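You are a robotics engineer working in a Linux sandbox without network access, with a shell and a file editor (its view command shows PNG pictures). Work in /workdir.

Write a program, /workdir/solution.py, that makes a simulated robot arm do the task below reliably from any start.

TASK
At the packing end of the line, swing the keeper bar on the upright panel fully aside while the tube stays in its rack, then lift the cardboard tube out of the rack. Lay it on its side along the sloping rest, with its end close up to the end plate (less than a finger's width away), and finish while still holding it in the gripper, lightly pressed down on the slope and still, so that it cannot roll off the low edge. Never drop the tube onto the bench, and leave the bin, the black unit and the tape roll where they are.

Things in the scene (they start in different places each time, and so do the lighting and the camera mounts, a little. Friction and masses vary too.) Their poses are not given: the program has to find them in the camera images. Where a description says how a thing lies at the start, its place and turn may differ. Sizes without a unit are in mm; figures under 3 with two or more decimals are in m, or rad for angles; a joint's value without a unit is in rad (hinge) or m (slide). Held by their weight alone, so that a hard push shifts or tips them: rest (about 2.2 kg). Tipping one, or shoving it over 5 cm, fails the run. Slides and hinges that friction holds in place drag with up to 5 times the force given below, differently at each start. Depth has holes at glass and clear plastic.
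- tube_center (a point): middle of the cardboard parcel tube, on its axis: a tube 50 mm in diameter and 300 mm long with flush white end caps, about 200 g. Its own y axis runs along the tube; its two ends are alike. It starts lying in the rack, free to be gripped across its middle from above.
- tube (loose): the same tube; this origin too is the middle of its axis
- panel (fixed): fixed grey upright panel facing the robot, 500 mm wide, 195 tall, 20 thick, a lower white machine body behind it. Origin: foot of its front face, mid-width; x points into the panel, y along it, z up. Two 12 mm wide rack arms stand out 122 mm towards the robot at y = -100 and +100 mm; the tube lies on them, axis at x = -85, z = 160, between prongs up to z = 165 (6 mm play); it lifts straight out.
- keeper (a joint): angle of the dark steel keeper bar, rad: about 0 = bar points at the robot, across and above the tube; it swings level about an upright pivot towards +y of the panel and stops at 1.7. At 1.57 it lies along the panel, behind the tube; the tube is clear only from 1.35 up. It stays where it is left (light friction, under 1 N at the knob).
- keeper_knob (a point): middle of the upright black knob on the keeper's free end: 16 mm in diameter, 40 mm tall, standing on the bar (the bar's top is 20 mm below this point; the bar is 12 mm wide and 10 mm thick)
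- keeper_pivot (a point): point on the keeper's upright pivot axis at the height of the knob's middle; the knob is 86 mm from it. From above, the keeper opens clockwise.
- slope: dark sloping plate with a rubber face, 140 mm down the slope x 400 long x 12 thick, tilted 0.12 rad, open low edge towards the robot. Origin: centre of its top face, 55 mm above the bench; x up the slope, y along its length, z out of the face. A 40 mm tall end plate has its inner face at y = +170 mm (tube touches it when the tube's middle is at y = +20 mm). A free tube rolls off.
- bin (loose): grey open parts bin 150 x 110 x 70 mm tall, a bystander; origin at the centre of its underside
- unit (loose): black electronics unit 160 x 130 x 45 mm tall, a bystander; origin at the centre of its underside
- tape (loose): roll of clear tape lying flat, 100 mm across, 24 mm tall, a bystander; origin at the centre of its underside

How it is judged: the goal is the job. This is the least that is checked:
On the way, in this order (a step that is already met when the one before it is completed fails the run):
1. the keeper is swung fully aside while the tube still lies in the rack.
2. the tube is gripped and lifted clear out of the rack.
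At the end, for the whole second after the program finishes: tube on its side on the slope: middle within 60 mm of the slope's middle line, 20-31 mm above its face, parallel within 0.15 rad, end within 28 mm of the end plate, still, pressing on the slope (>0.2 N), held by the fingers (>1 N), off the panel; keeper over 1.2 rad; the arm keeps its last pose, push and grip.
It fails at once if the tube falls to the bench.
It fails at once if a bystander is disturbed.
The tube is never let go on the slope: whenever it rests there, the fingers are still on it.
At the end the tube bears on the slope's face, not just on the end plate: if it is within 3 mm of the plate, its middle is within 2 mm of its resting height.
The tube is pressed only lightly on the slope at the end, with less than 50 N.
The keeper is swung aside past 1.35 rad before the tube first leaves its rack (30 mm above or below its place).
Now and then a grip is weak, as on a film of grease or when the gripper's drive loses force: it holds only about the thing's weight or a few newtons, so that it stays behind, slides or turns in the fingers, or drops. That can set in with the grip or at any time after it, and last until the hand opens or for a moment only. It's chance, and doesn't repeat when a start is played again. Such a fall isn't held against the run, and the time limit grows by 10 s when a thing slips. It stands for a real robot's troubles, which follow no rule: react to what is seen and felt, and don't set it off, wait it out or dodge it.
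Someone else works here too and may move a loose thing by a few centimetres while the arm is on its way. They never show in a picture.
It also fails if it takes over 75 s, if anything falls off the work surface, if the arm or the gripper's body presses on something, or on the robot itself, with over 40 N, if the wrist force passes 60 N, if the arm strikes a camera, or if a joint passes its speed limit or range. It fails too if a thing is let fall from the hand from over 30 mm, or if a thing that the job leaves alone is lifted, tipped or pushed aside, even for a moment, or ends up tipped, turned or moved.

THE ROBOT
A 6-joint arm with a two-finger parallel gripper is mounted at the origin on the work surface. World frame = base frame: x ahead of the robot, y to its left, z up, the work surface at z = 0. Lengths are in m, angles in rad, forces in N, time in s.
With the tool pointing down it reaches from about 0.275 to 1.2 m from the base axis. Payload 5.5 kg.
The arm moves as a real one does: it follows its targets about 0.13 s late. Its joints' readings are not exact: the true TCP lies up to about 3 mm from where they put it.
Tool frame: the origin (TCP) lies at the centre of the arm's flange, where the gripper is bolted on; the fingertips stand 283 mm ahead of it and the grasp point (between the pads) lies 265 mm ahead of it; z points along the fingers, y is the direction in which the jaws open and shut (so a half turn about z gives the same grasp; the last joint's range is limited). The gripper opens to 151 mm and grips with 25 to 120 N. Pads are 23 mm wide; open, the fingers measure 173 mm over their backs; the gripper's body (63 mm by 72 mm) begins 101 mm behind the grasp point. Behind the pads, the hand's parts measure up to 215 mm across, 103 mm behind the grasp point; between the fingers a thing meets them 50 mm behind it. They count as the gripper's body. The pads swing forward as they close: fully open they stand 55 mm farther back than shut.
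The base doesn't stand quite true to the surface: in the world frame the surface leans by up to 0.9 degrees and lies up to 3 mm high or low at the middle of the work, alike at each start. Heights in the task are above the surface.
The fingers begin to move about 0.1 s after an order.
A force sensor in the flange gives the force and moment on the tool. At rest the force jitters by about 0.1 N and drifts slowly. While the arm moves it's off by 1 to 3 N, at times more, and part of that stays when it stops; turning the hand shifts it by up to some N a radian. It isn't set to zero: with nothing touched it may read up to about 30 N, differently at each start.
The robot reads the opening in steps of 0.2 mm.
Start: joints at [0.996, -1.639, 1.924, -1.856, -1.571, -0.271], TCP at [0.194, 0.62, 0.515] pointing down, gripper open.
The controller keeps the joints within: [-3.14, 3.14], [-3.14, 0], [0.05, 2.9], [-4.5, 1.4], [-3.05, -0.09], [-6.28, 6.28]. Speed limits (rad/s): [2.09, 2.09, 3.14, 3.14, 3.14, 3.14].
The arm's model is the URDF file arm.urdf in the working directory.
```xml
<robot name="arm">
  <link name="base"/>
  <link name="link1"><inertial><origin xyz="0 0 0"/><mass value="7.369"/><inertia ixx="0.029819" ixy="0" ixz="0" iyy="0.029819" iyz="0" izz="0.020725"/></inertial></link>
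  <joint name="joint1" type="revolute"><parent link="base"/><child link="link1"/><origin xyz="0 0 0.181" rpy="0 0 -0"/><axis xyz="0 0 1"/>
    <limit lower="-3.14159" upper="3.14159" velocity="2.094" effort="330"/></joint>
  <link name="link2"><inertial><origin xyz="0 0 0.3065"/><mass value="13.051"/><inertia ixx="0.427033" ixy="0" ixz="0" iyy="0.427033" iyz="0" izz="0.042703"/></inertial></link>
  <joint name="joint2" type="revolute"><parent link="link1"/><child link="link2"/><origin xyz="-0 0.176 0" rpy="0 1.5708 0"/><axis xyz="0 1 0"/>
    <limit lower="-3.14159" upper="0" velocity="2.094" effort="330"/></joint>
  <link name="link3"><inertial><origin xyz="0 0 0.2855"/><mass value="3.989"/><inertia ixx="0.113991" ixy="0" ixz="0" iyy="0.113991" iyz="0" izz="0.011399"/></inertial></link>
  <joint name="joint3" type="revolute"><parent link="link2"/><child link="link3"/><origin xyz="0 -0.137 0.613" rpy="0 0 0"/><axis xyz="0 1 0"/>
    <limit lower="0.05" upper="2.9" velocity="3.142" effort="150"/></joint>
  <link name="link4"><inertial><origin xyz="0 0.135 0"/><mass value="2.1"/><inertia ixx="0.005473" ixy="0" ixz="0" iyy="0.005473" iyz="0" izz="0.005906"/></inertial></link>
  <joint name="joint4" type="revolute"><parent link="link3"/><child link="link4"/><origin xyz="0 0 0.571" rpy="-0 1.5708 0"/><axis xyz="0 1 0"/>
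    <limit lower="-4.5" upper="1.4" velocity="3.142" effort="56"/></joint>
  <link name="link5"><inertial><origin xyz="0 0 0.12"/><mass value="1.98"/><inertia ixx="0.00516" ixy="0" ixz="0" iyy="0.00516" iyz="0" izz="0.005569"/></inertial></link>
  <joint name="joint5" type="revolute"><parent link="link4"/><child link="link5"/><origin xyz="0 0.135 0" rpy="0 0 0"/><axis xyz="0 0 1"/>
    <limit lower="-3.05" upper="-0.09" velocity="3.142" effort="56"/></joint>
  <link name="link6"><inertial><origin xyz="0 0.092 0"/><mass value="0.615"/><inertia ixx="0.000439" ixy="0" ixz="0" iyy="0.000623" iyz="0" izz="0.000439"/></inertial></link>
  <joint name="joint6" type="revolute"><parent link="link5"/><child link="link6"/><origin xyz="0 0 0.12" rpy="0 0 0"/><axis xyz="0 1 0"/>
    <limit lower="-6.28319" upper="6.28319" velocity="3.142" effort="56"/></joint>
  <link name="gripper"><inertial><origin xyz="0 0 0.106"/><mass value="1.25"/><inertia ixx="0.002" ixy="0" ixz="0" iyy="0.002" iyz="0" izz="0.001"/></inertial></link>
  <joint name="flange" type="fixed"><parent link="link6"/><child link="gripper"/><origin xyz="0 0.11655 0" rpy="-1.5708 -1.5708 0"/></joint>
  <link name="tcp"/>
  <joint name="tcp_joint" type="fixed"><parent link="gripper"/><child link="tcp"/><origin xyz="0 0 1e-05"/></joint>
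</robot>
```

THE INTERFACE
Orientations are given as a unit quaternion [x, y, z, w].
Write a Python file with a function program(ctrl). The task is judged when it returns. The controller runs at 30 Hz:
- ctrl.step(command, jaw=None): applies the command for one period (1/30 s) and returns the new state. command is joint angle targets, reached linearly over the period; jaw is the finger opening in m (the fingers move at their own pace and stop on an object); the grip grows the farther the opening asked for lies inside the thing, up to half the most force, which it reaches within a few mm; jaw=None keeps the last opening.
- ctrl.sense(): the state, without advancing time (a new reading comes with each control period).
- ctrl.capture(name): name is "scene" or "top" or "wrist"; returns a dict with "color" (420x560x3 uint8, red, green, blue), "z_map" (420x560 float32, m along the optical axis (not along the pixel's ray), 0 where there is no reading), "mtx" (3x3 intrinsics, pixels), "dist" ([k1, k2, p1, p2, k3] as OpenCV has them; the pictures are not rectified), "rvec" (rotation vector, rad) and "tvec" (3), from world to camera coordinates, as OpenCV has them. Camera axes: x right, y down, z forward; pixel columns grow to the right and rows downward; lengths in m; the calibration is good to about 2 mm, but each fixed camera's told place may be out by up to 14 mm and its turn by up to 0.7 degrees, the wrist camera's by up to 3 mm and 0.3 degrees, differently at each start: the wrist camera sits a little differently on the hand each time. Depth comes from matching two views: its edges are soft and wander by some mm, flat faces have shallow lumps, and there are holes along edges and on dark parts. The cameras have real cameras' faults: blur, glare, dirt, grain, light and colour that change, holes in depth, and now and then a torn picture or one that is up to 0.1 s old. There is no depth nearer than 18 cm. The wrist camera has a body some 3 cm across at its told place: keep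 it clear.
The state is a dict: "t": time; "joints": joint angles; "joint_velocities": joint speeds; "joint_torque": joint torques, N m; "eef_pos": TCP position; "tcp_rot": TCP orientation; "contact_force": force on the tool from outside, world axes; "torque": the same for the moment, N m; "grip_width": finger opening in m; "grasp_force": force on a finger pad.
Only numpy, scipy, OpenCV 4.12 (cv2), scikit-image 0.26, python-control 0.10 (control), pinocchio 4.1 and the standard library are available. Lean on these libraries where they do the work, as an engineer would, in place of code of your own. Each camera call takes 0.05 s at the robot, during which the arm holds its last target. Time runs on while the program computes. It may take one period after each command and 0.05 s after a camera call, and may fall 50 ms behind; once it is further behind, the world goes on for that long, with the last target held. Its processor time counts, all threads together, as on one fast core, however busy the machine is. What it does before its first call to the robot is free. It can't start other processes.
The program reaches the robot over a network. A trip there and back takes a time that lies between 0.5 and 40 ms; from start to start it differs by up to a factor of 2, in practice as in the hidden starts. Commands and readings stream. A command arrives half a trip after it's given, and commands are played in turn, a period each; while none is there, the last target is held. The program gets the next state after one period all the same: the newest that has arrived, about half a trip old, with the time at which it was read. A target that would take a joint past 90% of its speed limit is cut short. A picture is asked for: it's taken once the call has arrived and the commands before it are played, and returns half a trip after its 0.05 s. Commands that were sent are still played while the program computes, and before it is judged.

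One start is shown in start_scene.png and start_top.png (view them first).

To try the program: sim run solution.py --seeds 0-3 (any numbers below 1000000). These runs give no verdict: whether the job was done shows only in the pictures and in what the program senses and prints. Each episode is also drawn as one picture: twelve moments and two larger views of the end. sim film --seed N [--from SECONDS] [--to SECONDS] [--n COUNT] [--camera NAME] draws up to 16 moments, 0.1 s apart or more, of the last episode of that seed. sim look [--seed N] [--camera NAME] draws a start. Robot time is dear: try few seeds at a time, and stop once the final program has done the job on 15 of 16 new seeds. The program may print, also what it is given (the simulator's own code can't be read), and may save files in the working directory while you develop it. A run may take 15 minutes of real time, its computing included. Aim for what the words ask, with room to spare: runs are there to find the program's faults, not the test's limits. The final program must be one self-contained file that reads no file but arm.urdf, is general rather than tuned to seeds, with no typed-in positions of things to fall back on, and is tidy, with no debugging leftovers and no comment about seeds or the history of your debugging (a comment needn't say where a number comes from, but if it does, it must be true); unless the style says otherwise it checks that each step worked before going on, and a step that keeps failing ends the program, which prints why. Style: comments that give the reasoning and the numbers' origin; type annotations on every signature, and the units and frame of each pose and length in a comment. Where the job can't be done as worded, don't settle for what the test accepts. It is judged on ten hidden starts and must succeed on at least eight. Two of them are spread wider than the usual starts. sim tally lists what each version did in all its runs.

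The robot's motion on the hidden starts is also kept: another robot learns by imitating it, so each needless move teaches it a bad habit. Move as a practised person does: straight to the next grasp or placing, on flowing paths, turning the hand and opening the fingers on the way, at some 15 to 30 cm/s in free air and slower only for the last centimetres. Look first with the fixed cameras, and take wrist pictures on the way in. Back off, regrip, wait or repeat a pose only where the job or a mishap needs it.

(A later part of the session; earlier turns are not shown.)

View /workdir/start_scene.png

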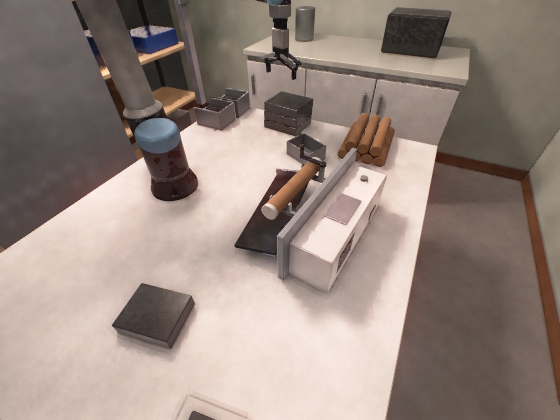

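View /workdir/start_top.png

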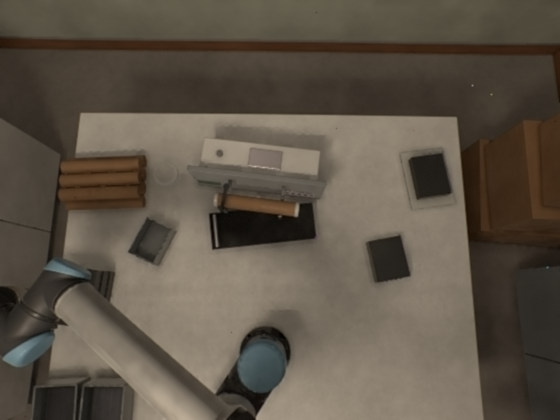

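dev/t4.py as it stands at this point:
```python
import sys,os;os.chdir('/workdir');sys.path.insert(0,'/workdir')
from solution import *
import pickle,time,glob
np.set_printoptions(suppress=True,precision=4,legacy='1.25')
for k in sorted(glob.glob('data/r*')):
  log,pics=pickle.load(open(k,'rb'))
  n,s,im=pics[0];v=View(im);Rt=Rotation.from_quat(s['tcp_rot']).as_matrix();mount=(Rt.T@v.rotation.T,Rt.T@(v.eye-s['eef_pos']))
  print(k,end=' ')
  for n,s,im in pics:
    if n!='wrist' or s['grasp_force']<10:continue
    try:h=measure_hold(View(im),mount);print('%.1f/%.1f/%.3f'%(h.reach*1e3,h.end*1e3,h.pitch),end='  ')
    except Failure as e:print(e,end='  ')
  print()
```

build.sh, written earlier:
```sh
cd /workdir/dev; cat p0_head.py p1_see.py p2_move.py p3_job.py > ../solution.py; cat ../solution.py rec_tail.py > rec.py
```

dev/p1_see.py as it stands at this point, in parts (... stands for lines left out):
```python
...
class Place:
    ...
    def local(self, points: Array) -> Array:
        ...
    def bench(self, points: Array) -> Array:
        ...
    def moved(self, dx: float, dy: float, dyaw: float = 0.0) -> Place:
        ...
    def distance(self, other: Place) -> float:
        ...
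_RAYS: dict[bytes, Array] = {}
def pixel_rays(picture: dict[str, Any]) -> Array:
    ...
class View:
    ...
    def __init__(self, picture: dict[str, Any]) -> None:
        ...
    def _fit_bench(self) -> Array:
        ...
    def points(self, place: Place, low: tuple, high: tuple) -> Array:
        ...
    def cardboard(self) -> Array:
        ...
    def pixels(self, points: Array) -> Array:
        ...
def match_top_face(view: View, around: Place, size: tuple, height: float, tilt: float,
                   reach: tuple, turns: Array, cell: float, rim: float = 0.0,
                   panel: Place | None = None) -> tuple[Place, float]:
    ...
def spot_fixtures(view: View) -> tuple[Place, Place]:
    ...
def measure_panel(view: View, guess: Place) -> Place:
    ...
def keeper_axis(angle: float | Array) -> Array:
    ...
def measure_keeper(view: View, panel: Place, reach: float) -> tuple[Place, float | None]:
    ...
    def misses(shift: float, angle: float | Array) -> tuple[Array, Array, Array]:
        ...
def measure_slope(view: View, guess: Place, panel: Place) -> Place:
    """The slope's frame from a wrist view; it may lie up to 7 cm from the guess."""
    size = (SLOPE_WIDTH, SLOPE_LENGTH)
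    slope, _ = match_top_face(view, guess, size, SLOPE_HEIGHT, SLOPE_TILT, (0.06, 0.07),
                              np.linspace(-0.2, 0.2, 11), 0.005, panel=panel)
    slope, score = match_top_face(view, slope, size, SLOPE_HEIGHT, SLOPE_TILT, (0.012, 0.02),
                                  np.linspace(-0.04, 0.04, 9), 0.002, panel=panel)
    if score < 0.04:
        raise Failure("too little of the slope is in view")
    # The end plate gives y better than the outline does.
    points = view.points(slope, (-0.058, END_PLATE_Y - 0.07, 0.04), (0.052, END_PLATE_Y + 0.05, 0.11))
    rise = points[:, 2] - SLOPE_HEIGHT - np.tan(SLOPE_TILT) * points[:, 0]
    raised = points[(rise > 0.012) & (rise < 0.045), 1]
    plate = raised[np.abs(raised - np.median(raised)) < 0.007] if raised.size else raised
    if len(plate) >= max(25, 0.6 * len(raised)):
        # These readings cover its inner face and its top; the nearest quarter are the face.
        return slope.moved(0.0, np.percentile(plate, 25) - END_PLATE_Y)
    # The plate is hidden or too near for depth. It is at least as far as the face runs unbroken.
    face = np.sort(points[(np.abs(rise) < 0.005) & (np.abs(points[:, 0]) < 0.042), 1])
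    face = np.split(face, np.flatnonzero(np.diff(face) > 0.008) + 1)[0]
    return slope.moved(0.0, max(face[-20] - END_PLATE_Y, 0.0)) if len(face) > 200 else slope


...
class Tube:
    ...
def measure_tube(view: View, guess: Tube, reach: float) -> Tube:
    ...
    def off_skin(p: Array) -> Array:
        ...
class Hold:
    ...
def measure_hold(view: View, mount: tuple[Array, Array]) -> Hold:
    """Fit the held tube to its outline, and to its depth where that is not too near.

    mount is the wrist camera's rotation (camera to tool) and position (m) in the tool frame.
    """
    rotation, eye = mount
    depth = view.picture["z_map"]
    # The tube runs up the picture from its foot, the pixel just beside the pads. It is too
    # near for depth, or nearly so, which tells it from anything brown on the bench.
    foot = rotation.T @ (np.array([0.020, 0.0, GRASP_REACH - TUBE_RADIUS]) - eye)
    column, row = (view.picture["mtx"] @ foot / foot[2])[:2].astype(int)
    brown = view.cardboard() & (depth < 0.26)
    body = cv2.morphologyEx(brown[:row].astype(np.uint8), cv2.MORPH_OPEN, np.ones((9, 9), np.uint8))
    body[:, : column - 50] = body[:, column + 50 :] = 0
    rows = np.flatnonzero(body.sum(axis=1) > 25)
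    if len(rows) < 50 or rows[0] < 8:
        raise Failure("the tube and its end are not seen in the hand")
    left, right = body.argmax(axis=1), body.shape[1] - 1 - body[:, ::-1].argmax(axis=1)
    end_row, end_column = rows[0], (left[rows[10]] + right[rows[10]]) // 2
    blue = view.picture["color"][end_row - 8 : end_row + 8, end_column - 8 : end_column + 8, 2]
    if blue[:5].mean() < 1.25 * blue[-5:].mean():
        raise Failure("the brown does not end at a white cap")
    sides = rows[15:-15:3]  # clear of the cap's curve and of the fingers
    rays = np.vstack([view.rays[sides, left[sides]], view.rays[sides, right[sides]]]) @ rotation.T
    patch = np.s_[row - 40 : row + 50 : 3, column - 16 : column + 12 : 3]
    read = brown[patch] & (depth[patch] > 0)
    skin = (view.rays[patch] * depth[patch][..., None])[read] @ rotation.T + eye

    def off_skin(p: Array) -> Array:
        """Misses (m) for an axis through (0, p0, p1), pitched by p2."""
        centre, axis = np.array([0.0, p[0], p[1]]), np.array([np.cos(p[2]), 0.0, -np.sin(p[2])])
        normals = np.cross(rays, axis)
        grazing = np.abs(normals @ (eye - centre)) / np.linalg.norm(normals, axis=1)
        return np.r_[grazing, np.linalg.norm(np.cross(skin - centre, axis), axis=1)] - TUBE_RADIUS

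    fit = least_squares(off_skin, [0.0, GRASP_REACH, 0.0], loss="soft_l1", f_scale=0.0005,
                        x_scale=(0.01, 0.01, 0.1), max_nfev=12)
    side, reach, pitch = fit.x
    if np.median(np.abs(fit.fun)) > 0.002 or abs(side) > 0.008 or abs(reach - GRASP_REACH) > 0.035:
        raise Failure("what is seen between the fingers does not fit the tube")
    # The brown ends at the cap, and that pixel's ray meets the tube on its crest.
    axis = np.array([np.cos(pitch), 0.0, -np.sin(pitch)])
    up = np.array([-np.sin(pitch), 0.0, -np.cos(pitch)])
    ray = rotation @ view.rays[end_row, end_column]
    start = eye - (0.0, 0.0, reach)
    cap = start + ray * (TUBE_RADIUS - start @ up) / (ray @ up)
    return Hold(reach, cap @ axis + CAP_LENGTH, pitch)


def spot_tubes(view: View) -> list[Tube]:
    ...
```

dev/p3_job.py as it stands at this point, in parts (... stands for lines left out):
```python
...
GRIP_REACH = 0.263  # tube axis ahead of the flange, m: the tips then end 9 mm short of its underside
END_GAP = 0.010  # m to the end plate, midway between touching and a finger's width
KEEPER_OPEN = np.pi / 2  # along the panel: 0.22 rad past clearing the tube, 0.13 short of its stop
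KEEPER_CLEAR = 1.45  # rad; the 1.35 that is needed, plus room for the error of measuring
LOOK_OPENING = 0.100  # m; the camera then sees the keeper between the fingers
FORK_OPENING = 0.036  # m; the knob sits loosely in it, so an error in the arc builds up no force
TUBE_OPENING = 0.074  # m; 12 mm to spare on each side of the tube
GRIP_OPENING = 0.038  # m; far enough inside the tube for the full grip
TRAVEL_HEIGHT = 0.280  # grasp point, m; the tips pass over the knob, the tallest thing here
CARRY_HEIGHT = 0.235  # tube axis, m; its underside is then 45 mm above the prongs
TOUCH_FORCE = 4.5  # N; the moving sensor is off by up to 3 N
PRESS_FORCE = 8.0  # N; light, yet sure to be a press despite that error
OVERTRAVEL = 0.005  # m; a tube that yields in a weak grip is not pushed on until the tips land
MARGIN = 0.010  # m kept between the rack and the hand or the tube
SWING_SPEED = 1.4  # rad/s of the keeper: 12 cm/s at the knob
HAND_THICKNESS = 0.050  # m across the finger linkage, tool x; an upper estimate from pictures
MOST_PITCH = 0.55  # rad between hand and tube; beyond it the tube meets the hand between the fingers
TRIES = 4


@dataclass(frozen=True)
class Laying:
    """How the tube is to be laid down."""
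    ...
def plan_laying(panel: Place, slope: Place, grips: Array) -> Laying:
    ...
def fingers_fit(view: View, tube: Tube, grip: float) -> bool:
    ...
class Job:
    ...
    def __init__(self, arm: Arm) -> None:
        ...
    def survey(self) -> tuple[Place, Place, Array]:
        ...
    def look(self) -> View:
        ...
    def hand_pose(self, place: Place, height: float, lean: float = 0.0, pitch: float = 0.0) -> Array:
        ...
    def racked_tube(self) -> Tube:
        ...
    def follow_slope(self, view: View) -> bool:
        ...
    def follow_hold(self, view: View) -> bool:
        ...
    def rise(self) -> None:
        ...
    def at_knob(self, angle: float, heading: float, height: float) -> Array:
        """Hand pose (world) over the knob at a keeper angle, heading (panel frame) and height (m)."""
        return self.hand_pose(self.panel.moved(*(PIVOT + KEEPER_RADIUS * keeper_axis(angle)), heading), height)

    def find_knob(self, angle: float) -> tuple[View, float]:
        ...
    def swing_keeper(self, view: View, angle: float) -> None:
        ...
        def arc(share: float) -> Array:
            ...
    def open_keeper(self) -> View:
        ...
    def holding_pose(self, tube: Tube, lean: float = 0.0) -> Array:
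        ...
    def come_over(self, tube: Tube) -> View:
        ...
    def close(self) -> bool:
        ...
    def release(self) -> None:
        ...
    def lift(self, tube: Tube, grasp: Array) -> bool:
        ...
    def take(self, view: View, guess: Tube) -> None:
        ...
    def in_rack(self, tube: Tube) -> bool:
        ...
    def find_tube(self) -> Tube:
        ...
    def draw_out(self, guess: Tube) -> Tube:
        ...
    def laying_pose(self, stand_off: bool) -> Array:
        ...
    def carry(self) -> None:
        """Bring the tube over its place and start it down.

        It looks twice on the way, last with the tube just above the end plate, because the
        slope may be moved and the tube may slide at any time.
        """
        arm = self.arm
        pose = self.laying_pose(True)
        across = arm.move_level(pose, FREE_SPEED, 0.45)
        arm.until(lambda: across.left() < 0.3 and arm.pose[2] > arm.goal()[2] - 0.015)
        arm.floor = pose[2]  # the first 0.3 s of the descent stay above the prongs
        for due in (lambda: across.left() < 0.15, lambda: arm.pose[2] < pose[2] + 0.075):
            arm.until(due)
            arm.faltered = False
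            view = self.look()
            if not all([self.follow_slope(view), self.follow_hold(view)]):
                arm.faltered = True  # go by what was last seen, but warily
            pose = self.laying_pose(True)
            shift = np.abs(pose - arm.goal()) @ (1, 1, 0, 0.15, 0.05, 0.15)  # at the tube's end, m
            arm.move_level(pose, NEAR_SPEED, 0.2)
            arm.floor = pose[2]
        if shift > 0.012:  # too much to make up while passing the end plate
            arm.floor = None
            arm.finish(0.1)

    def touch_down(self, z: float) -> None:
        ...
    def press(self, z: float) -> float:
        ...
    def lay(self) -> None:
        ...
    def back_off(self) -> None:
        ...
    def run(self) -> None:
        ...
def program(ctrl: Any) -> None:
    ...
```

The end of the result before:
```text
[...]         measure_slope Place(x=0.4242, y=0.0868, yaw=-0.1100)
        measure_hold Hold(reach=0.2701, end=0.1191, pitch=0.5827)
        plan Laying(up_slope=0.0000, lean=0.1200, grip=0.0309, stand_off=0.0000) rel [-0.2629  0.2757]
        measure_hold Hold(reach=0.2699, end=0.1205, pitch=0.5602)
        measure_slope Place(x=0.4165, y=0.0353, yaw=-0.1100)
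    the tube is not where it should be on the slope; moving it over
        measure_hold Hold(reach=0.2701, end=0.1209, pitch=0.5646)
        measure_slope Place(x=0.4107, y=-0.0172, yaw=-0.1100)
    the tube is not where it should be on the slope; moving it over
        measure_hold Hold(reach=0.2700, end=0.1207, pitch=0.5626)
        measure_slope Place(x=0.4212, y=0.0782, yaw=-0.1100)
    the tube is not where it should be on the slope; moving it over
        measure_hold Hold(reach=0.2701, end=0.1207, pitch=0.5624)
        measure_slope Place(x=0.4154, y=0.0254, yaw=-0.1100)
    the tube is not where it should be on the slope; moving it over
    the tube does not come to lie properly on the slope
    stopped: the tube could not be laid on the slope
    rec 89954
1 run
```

```bash
cd /workdir/dev; python3 show.py 89954; cd ..; sim film --seed 113 --from 8.2 --to 19 --n 16
```

View /workdir/w.png

```bash
cd /workdir; cp $(ls -t pics/part* | head -1) x.png
```

View /workdir/x.png

```text
picture: /workdir/pics/part_1_113.png
```

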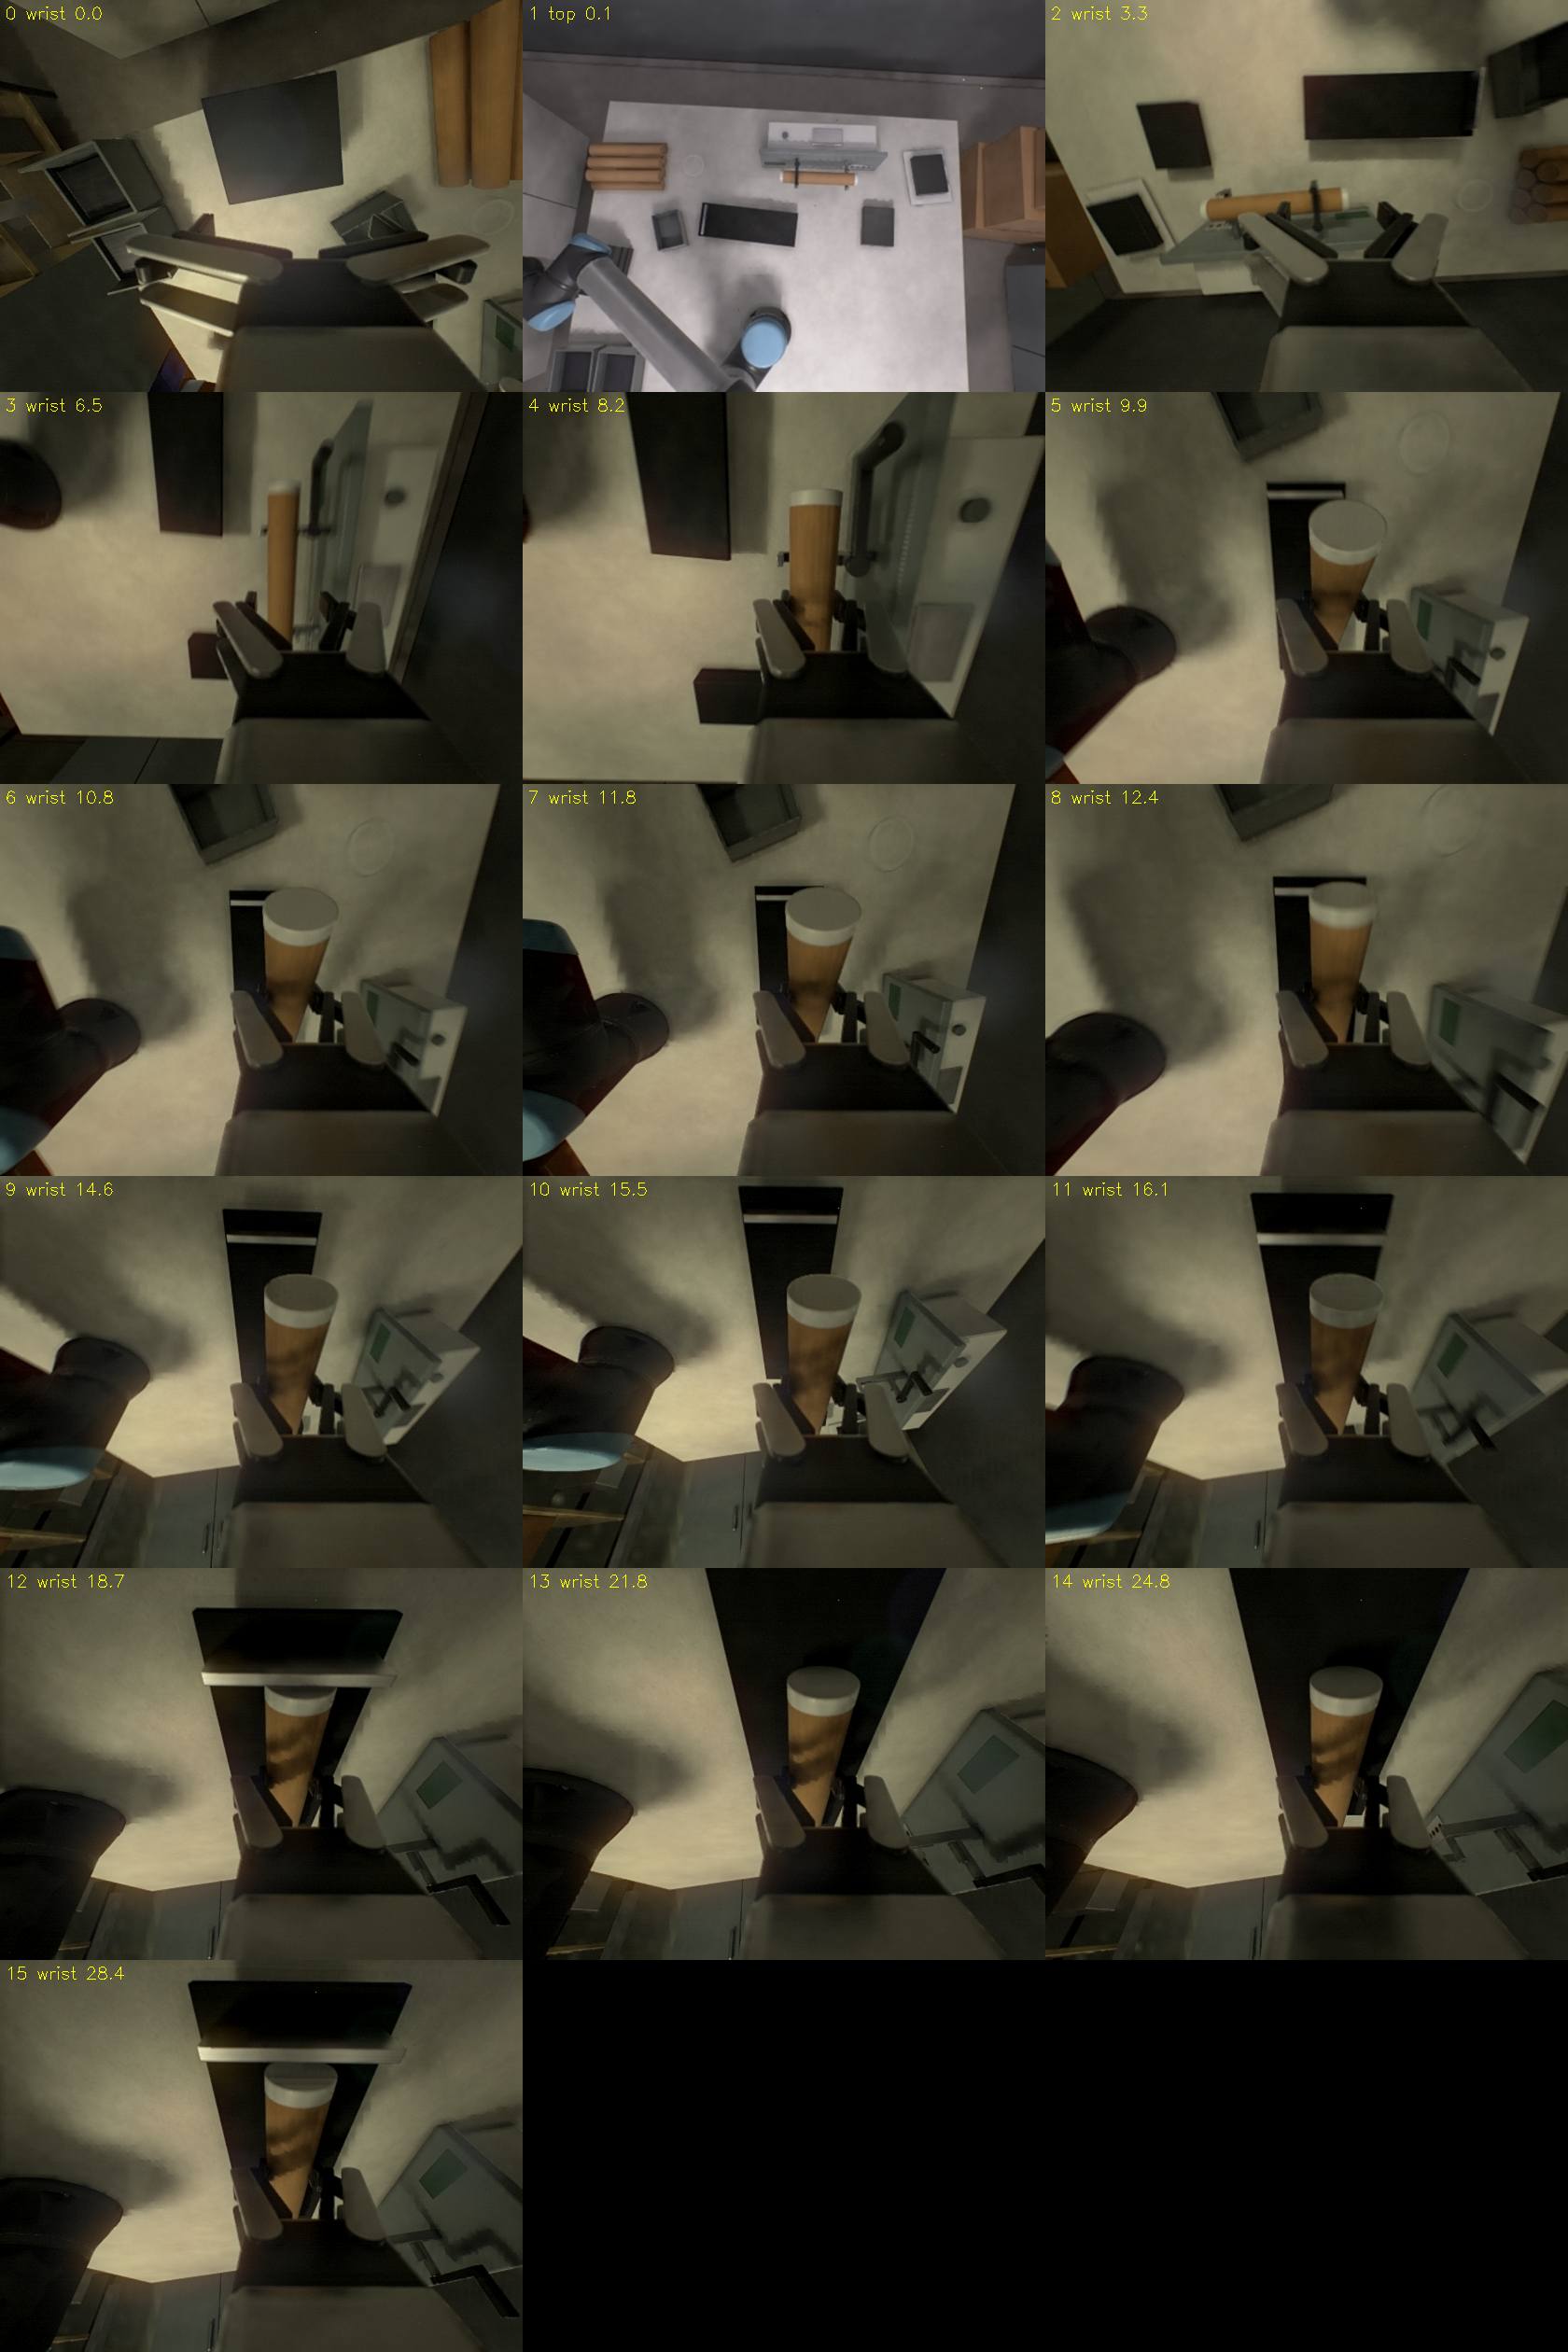

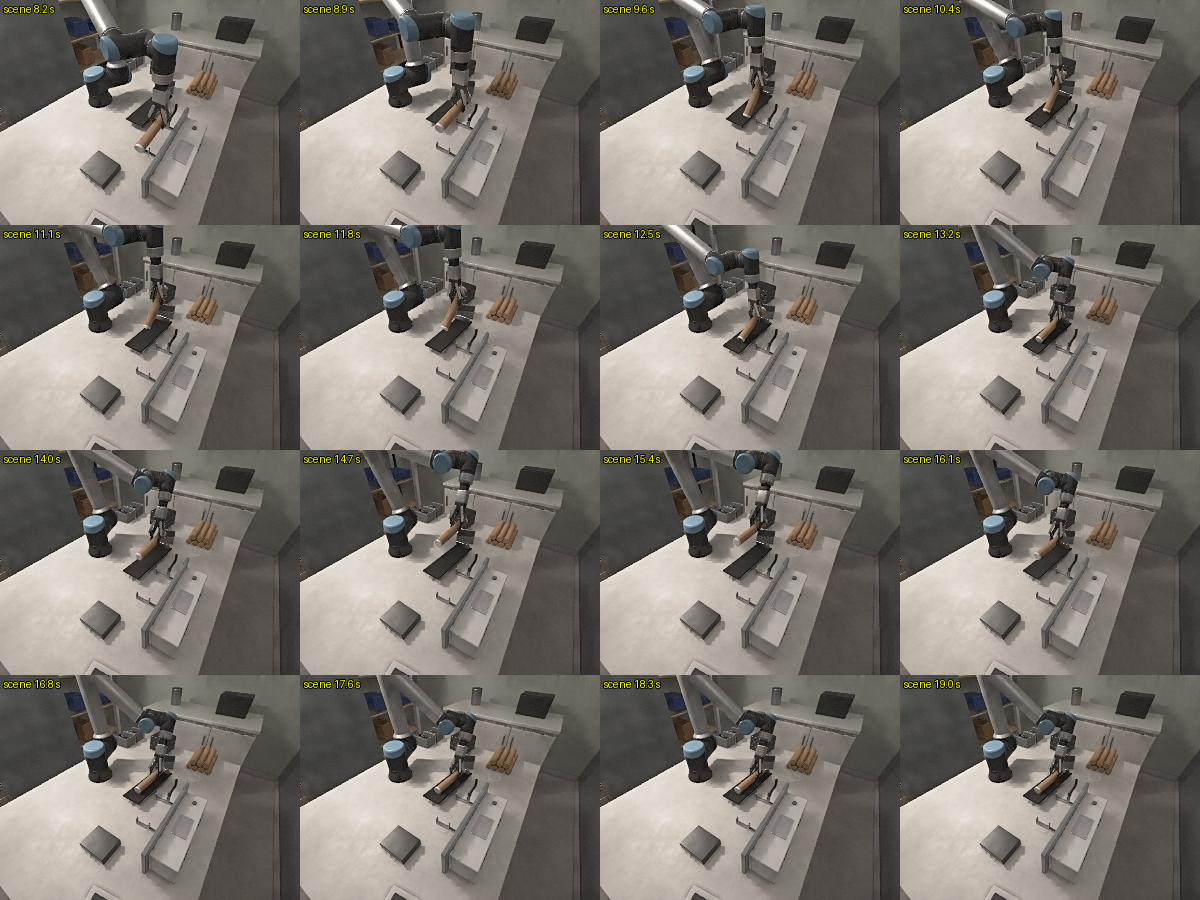

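```bash
cd /workdir/dev; python3 - <<'E'
def sub(f,*pairs):
    s=open(f).read()
    for a,b in pairs:
        assert a in s,a
        s=s.replace(a,b)
    open(f,'w').write(s)
sub('p1_see.py',("if len(rows) < 50 or rows[0] < 8:","if len(rows) < 35 or rows[0] < 8:"),
("sides = rows[15:-15:3]","sides = rows[12:-12:2]"),("x_scale=(0.01, 0.01, 0.1), max_nfev=12)","x_scale=(0.01, 0.01, 0.1), max_nfev=25)"),
('''it may lie up to 7 cm from the guess."""
''','''it may lie up to 7 cm from the guess."""
    if view.eye[2] < SLOPE_HEIGHT + 0.21:  # there is no depth within 0.18 m of the camera
        raise Failure("the camera is too near the slope")
'''))
sub('p3_job.py',
('''        for due in (lambda: across.left() < 0.15, lambda: arm.pose[2] < pose[2] + 0.075):
''','''        # When each picture is due, and how much (m) can still be made up without stopping.
        looks = (lambda: across.left() < 0.15, 0.035), (lambda: arm.pose[2] < pose[2] + 0.075, 0.012)
        for due, leeway in looks:
'''),
('''            arm.move_level(pose, NEAR_SPEED, 0.2)
            arm.floor = pose[2]
        if shift > 0.012:  # too much to make up while passing the end plate
            arm.floor = None
            arm.finish(0.1)
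''','''            arm.move_level(pose, NEAR_SPEED, 0.2)
            if shift > leeway:
                arm.floor = None
                arm.finish(0.1)
            arm.floor = pose[2]
'''),
('''        return self.hand_pose(self.panel.moved(*(PIVOT + KEEPER_RADIUS * keeper_axis(angle)), heading), height)
''','''        x, y = PIVOT + KEEPER_RADIUS * keeper_axis(angle)
        return self.hand_pose(self.panel.moved(x, y, heading), height)
'''),
("MOST_PITCH = 0.55  # rad between hand and tube; beyond it the tube meets the hand between the fingers","MOST_PITCH = 0.55  # rad; the fingertips' corners then still clear what the tube lies on by 5 mm"))
E
sh build.sh; python3 t4.py | tail -8 | cut -c1-230; cd ..
for d in 0.13 0.25; do (cat dev/rec.py dev/hook2.py; cat <<E
T0=1.0;DUR=$d;W=0.0499
_pl=plan_laying
plan_laying=lambda p,s,g:_pl(p,s,g if len(g)==1 else np.array([.035]))
E
) > dev/turn.py; sim run dev/turn.py --seeds 113 | grep -v -e drawn -e cpu -e _keeper; done
```

```text
data/r84855.pkl 263.5/148.3/0.008  275.8/148.5/0.011  275.8/148.5/0.012  275.7/148.4/0.017  
data/r89534.pkl 263.5/149.7/-0.000  263.5/149.6/0.005  263.6/149.6/0.006  263.5/149.4/0.015  
data/r89894.pkl 264.1/149.2/-0.001  264.0/149.1/0.006  264.1/148.6/0.000  263.9/149.1/0.004  
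data/r89954.pkl 263.6/115.5/0.003  the tube and its end are not seen in the hand  271.6/117.2/0.644  271.6/117.3/0.645  270.0/116.6/0.486  270.1/117.8/0.578  270.1/118.2/0.582  270.3/119.1/0.584  270.0/121.5/0.571  270.0/120.3/0.5
data/r91366.pkl 264.4/144.1/-0.002  264.2/144.1/-0.001  264.4/144.0/0.005  264.3/144.0/0.010  
data/r92546.pkl 280.5/149.3/-0.002  264.2/149.4/-0.007  264.2/149.4/-0.007  264.1/149.3/-0.000  264.2/149.2/0.004  
data/r93921.pkl 263.0/148.9/0.002  263.0/148.8/0.005  263.0/148.9/0.004  263.0/148.6/0.018  
data/r96529.pkl 262.4/148.7/-0.001  262.5/149.3/0.005  262.5/149.2/0.006  262.3/149.0/0.021  
seed 113: ran (14.3 s, 0.05 s of it while the program computed)
  peaks (forces smoothed over 0.04 s; joint_speed as a share of its limit): {'wrist_N': 12.87, 'joint_speed': 0.52}
  printed:
        measure_slope Place(x=0.4199, y=0.1086, yaw=-0.0800)
        measure_tube Tube(place=Place(x=0.6046, y=-0.1630, yaw=1.5665), height=0.1592, pitch=-0.0012)
        measure_slope Place(x=0.4283, y=0.1129, yaw=-0.0800)
        measure_hold Hold(reach=0.2636, end=0.1155, pitch=0.0033)
        measure_slope Place(x=0.4204, y=0.1110, yaw=-0.0700)
        measure_hold Hold(reach=0.2654, end=0.1158, pitch=0.1857)
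        measure_slope Place(x=0.4185, y=0.1124, yaw=-0.0700)
        measure_hold Hold(reach=0.2654, end=0.1159, pitch=0.1871)
        plan Laying(up_slope=0.0000, lean=0.1200, grip=0.0341, stand_off=0.0000) rel [-0.2688  0.3014]
        measure_hold Hold(reach=0.2654, end=0.1166, pitch=0.2065)
    done: pressing with 8 N, 9 mm from the end plate, 0 mm off the middle line
        final [ 0.0001  0.0007 -0.0002  0.0002  0.0002  0.0192] [-4.737  -0.6728  8.2868] 63.08336667716503
    rec 89954
1 run
seed 113: ran (17.3 s)
  peaks (forces smoothed over 0.04 s; joint_speed as a share of its limit): {'wrist_N': 11.2, 'joint_speed': 0.52}
  printed:
        measure_slope Place(x=0.4199, y=0.1086, yaw=-0.0800)
        measure_tube Tube(place=Place(x=0.6046, y=-0.1630, yaw=1.5665), height=0.1592, pitch=-0.0012)
        measure_slope Place(x=0.4283, y=0.1129, yaw=-0.0800)
        measure_hold Hold(reach=0.2779, end=0.1163, pitch=0.0023)
    the tube slipped out of the fingers
        measure_tube Tube(place=Place(x=0.6061, y=-0.1620, yaw=1.5642), height=0.1592, pitch=-0.0017)
        measure_slope Place(x=0.4283, y=0.1129, yaw=-0.0800)
        measure_hold Hold(reach=0.2637, end=0.1148, pitch=0.0041)
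        measure_slope Place(x=0.4204, y=0.1111, yaw=-0.0700)
        measure_hold Hold(reach=0.2637, end=0.1148, pitch=0.0069)
        measure_slope Place(x=0.4196, y=0.1107, yaw=-0.0700)
        measure_hold Hold(reach=0.2637, end=0.1148, pitch=0.0055)
        plan Laying(up_slope=0.0000, lean=0.1200, grip=0.0352, stand_off=0.0000) rel [-0.2678  0.2998]
        measure_hold Hold(reach=0.2636, end=0.1149, pitch=0.0131)
        measure_slope Place(x=0.4189, y=0.1091, yaw=-0.0700)
    done: pressing with 8 N, 8 mm from the end plate, 1 mm off the middle line
        final [ 0.0007  0.0018 -0.0005  0.     -0.0001 -0.0001] [-5.1082 -0.8379  8.5604] 62.811022996902466
    rec 89954
1 run
```

```bash
cd /workdir; sed -i 's/SLOPE_HEIGHT + 0.21:/SLOPE_HEIGHT + 0.20:/' dev/p1_see.py; sh dev/build.sh; (cat dev/rec.py dev/hook2.py; cat <<E
T0=1.0;DUR=0.25;W=0.0499
_pl=plan_laying
plan_laying=lambda p,s,g:_pl(p,s,g if len(g)==1 else np.array([.035]))
E
) > dev/turn.py; sim run dev/turn.py --seeds 113 | grep -v -e drawn -e cpu -e _keeper; python3 -m pyflakes solution.py 2>&1 | head; sim run solution.py --seeds 2000-2007
```

```text
seed 113: ran (24.52 s)
  peaks (forces smoothed over 0.04 s; joint_speed as a share of its limit): {'wrist_N': 19.93, 'joint_speed': 0.52}
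  printed:
        measure_slope Place(x=0.4199, y=0.1086, yaw=-0.0800)
        measure_tube Tube(place=Place(x=0.6046, y=-0.1630, yaw=1.5665), height=0.1592, pitch=-0.0012)
        measure_slope Place(x=0.4283, y=0.1129, yaw=-0.0800)
        measure_hold Hold(reach=0.2636, end=0.1155, pitch=0.0033)
        measure_slope Place(x=0.4210, y=0.1108, yaw=-0.0700)
    the hand met 28 N where it expected none
        measure_hold Hold(reach=0.2716, end=0.1173, pitch=0.6447)
        measure_slope Place(x=0.4215, y=0.1014, yaw=-0.0900)
        measure_slope Place(x=0.4216, y=0.1026, yaw=-0.0900)
        measure_hold Hold(reach=0.2716, end=0.1175, pitch=0.6469)
        measure_slope Place(x=0.4195, y=0.1016, yaw=-0.0900)
        measure_hold Hold(reach=0.2716, end=0.1168, pitch=0.6480)
        plan Laying(up_slope=0.0000, lean=0.1200, grip=0.0332, stand_off=0.0000) rel [-0.2677  0.2907]
        measure_hold Hold(reach=0.2712, end=0.1185, pitch=0.6066)
    the tube is not lying flat on the slope
        measure_hold Hold(reach=0.2713, end=0.1164, pitch=0.6298)
        measure_slope Place(x=0.4226, y=0.1028, yaw=-0.0900)
        measure_slope Place(x=0.4226, y=0.1030, yaw=-0.0900)
        measure_hold Hold(reach=0.2715, end=0.1168, pitch=0.6338)
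        measure_slope Place(x=0.4209, y=0.1062, yaw=-0.0900)
        measure_hold Hold(reach=0.2713, end=0.1176, pitch=0.6337)
        plan Laying(up_slope=0.0000, lean=0.1200, grip=0.0324, stand_off=0.0000) rel [-0.2663  0.2952]
        measure_hold Hold(reach=0.2711, end=0.1192, pitch=0.6059)
    done: pressing with 6 N, 8 mm from the end plate, 0 mm off the middle line
        final [0.0005 0.0018 0.0056 0.0003 0.0010  0.0002] [-1.0113  3.6893  5.8526] 62.520936727523804
    rec 89954
1 run
seed 2000: ran (12.96 s, 0.28 s of it while the program computed)
  peaks (forces smoothed over 0.04 s; joint_speed as a share of its limit): {'wrist_N': 10.71, 'joint_speed': 0.5}; upsets: ['rest was moved 18 mm at 3.8 s']
  printed:
    done: pressing with 8 N, 12 mm from the end plate, 1 mm off the middle line
seed 2001: ran (12.87 s, 0.09 s of it while the program computed)
  peaks (forces smoothed over 0.04 s; joint_speed as a share of its limit): {'wrist_N': 10.7, 'joint_speed': 0.51}
  printed:
    done: pressing with 8 N, 10 mm from the end plate, 0 mm off the middle line
seed 2002: ran (12.9 s, 0.35 s of it while the program computed)
  peaks (forces smoothed over 0.04 s; joint_speed as a share of its limit): {'wrist_N': 15.38, 'joint_speed': 0.5}
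  printed:
    done: pressing with 8 N, 10 mm from the end plate, 1 mm off the middle line
seed 2003: ran (12.77 s, 0.08 s of it while the program computed)
  peaks (forces smoothed over 0.04 s; joint_speed as a share of its limit): {'wrist_N': 13.18, 'joint_speed': 0.52}
  printed:
    done: pressing with 8 N, 10 mm from the end plate, 1 mm off the middle line
seed 2004: ran (12.78 s)
  peaks (forces smoothed over 0.04 s; joint_speed as a share of its limit): {'wrist_N': 15.19, 'joint_speed': 0.51}; upsets: ['rest was moved 35 mm at 3.5 s']
  printed:
    done: pressing with 8 N, 11 mm from the end plate, 3 mm off the middle line
seed 2005: ran (14.17 s, 0.12 s of it while the program computed)
  peaks (forces smoothed over 0.04 s; joint_speed as a share of its limit): {'wrist_N': 15.35, 'joint_speed': 0.53}; upsets: ['rest was moved 27 mm at 10.1 s']
  printed:
    done: pressing with 8 N, 9 mm from the end plate, 0 mm off the middle line
seed 2006: ran (12.76 s, 0.41 s of it while the program computed)
  peaks (forces smoothed over 0.04 s; joint_speed as a share of its limit): {'wrist_N': 12.96, 'joint_speed': 0.5}; upsets: ['rest was moved 24 mm at 6.8 s']
  printed:
    done: pressing with 8 N, 11 mm from the end plate, 1 mm off the middle line
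seed 2007: ran (12.61 s, 0.3 s of it while the program computed)
  peaks (forces smoothed over 0.04 s; joint_speed as a share of its limit): {'wrist_N': 12.53, 'joint_speed': 0.5}; upsets: ['rest was moved 34 mm at 3.9 s']
  printed:
    done: pressing with 8 N, 11 mm from the end plate, 1 mm off the middle line
seed 2000 drawn, picture: /workdir/pics/film_94_2000.png
seed 2001 drawn, picture: /workdir/pics/film_94_2001.png
seed 2002 drawn, picture: /workdir/pics/film_94_2002.png
seed 2003 drawn, picture: /workdir/pics/film_94_2003.png
seed 2004 drawn, picture: /workdir/pics/film_94_2004.png
seed 2005 drawn, picture: /workdir/pics/film_94_2005.png
seed 2006 drawn, picture: /workdir/pics/film_94_2006.png
seed 2007 drawn, picture: /workdir/pics/film_94_2007.png
8 run
```

```bash
cd /workdir; sim run solution.py --seeds 2008-2015 | grep -v drawn; python3 - <<'E'
import cv2,glob,numpy as np
T=[]
for s in range(2000,2016):
    im=cv2.imread(sorted(glob.glob(f'pics/film_*_{s}.png'))[-1])[675:]
    t=np.hstack([im[:330,190:470],cv2.resize(im[100:300,740:1040],None,fx=1.1,fy=1.65)[:330,:220]*0+cv2.resize(im[90:310,760:1020],(220,330))])
    t=np.hstack([im[:330,190:470],np.vstack([cv2.resize(im[90:310,740:1040],(300,220)),np.zeros((110,300,3),'u1')])])
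    T.append(cv2.putText((255*(t/255)**.75).astype('u1'),str(s),(300,280),0,1,(0,255,255),2))
cv2.imwrite('x.png',np.vstack([np.hstack(T[i:i+4]) for i in range(0,16,4)]))
E
```

View /workdir/x.png

```text
seed 2008: ran (12.71 s, 0.29 s of it while the program computed)
  peaks (forces smoothed over 0.04 s; joint_speed as a share of its limit): {'wrist_N': 12.51, 'joint_speed': 0.5}
  printed:
    done: pressing with 8 N, 10 mm from the end plate, 1 mm off the middle line
seed 2009: ran (13.4 s, 0.45 s of it while the program computed)
  peaks (forces smoothed over 0.04 s; joint_speed as a share of its limit): {'wrist_N': 12.77, 'joint_speed': 0.51}; upsets: ['rest was moved 31 mm at 4.0 s']
  printed:
    done: pressing with 8 N, 11 mm from the end plate, 1 mm off the middle line
seed 2010: ran (12.86 s, 0.14 s of it while the program computed)
  peaks (forces smoothed over 0.04 s; joint_speed as a share of its limit): {'wrist_N': 14.08, 'joint_speed': 0.51}
  printed:
    done: pressing with 8 N, 10 mm from the end plate, 0 mm off the middle line
seed 2011: ran (13.36 s, 0.08 s of it while the program computed)
  peaks (forces smoothed over 0.04 s; joint_speed as a share of its limit): {'wrist_N': 12.82, 'joint_speed': 0.51}; upsets: ['rest was moved 30 mm at 7.2 s']
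  printed:
    done: pressing with 8 N, 10 mm from the end plate, 1 mm off the middle line
seed 2012: ran (17.11 s)
  peaks (forces smoothed over 0.04 s; joint_speed as a share of its limit): {'wrist_N': 13.41, 'joint_speed': 0.51}
  printed:
    the tube slipped out of the fingers
    done: pressing with 8 N, 10 mm from the end plate, 2 mm off the middle line
seed 2013: ran (27.33 s, 0.05 s of it while the program computed)
  peaks (forces smoothed over 0.04 s; joint_speed as a share of its limit): {'wrist_N': 15.42, 'joint_speed': 0.51}; upsets: ['rest was moved 24 mm at 4.0 s']
  printed:
    the tube is not where it should be on the slope; moving it over
    the tube is not where it should be on the slope; moving it over
    the tube is not where it should be on the slope; moving it over
    the tube is not where it should be on the slope; moving it over
    the tube does not come to lie properly on the slope
    done: pressing with 8 N, 11 mm from the end plate, 1 mm off the middle line
seed 2014: ran (16.17 s, 0.13 s of it while the program computed)
  peaks (forces smoothed over 0.04 s; joint_speed as a share of its limit): {'wrist_N': 11.43, 'joint_speed': 0.5}; upsets: ['rest was moved 28 mm at 6.6 s']
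  printed:
    the tube slipped out of the fingers
    done: pressing with 8 N, 10 mm from the end plate, 1 mm off the middle line
seed 2015: ran (12.62 s)
  peaks (forces smoothed over 0.04 s; joint_speed as a share of its limit): {'wrist_N': 10.9, 'joint_speed': 0.51}; upsets: ['rest was moved 31 mm at 3.8 s']
  printed:
    done: pressing with 8 N, 10 mm from the end plate, 3 mm off the middle line
8 run
```

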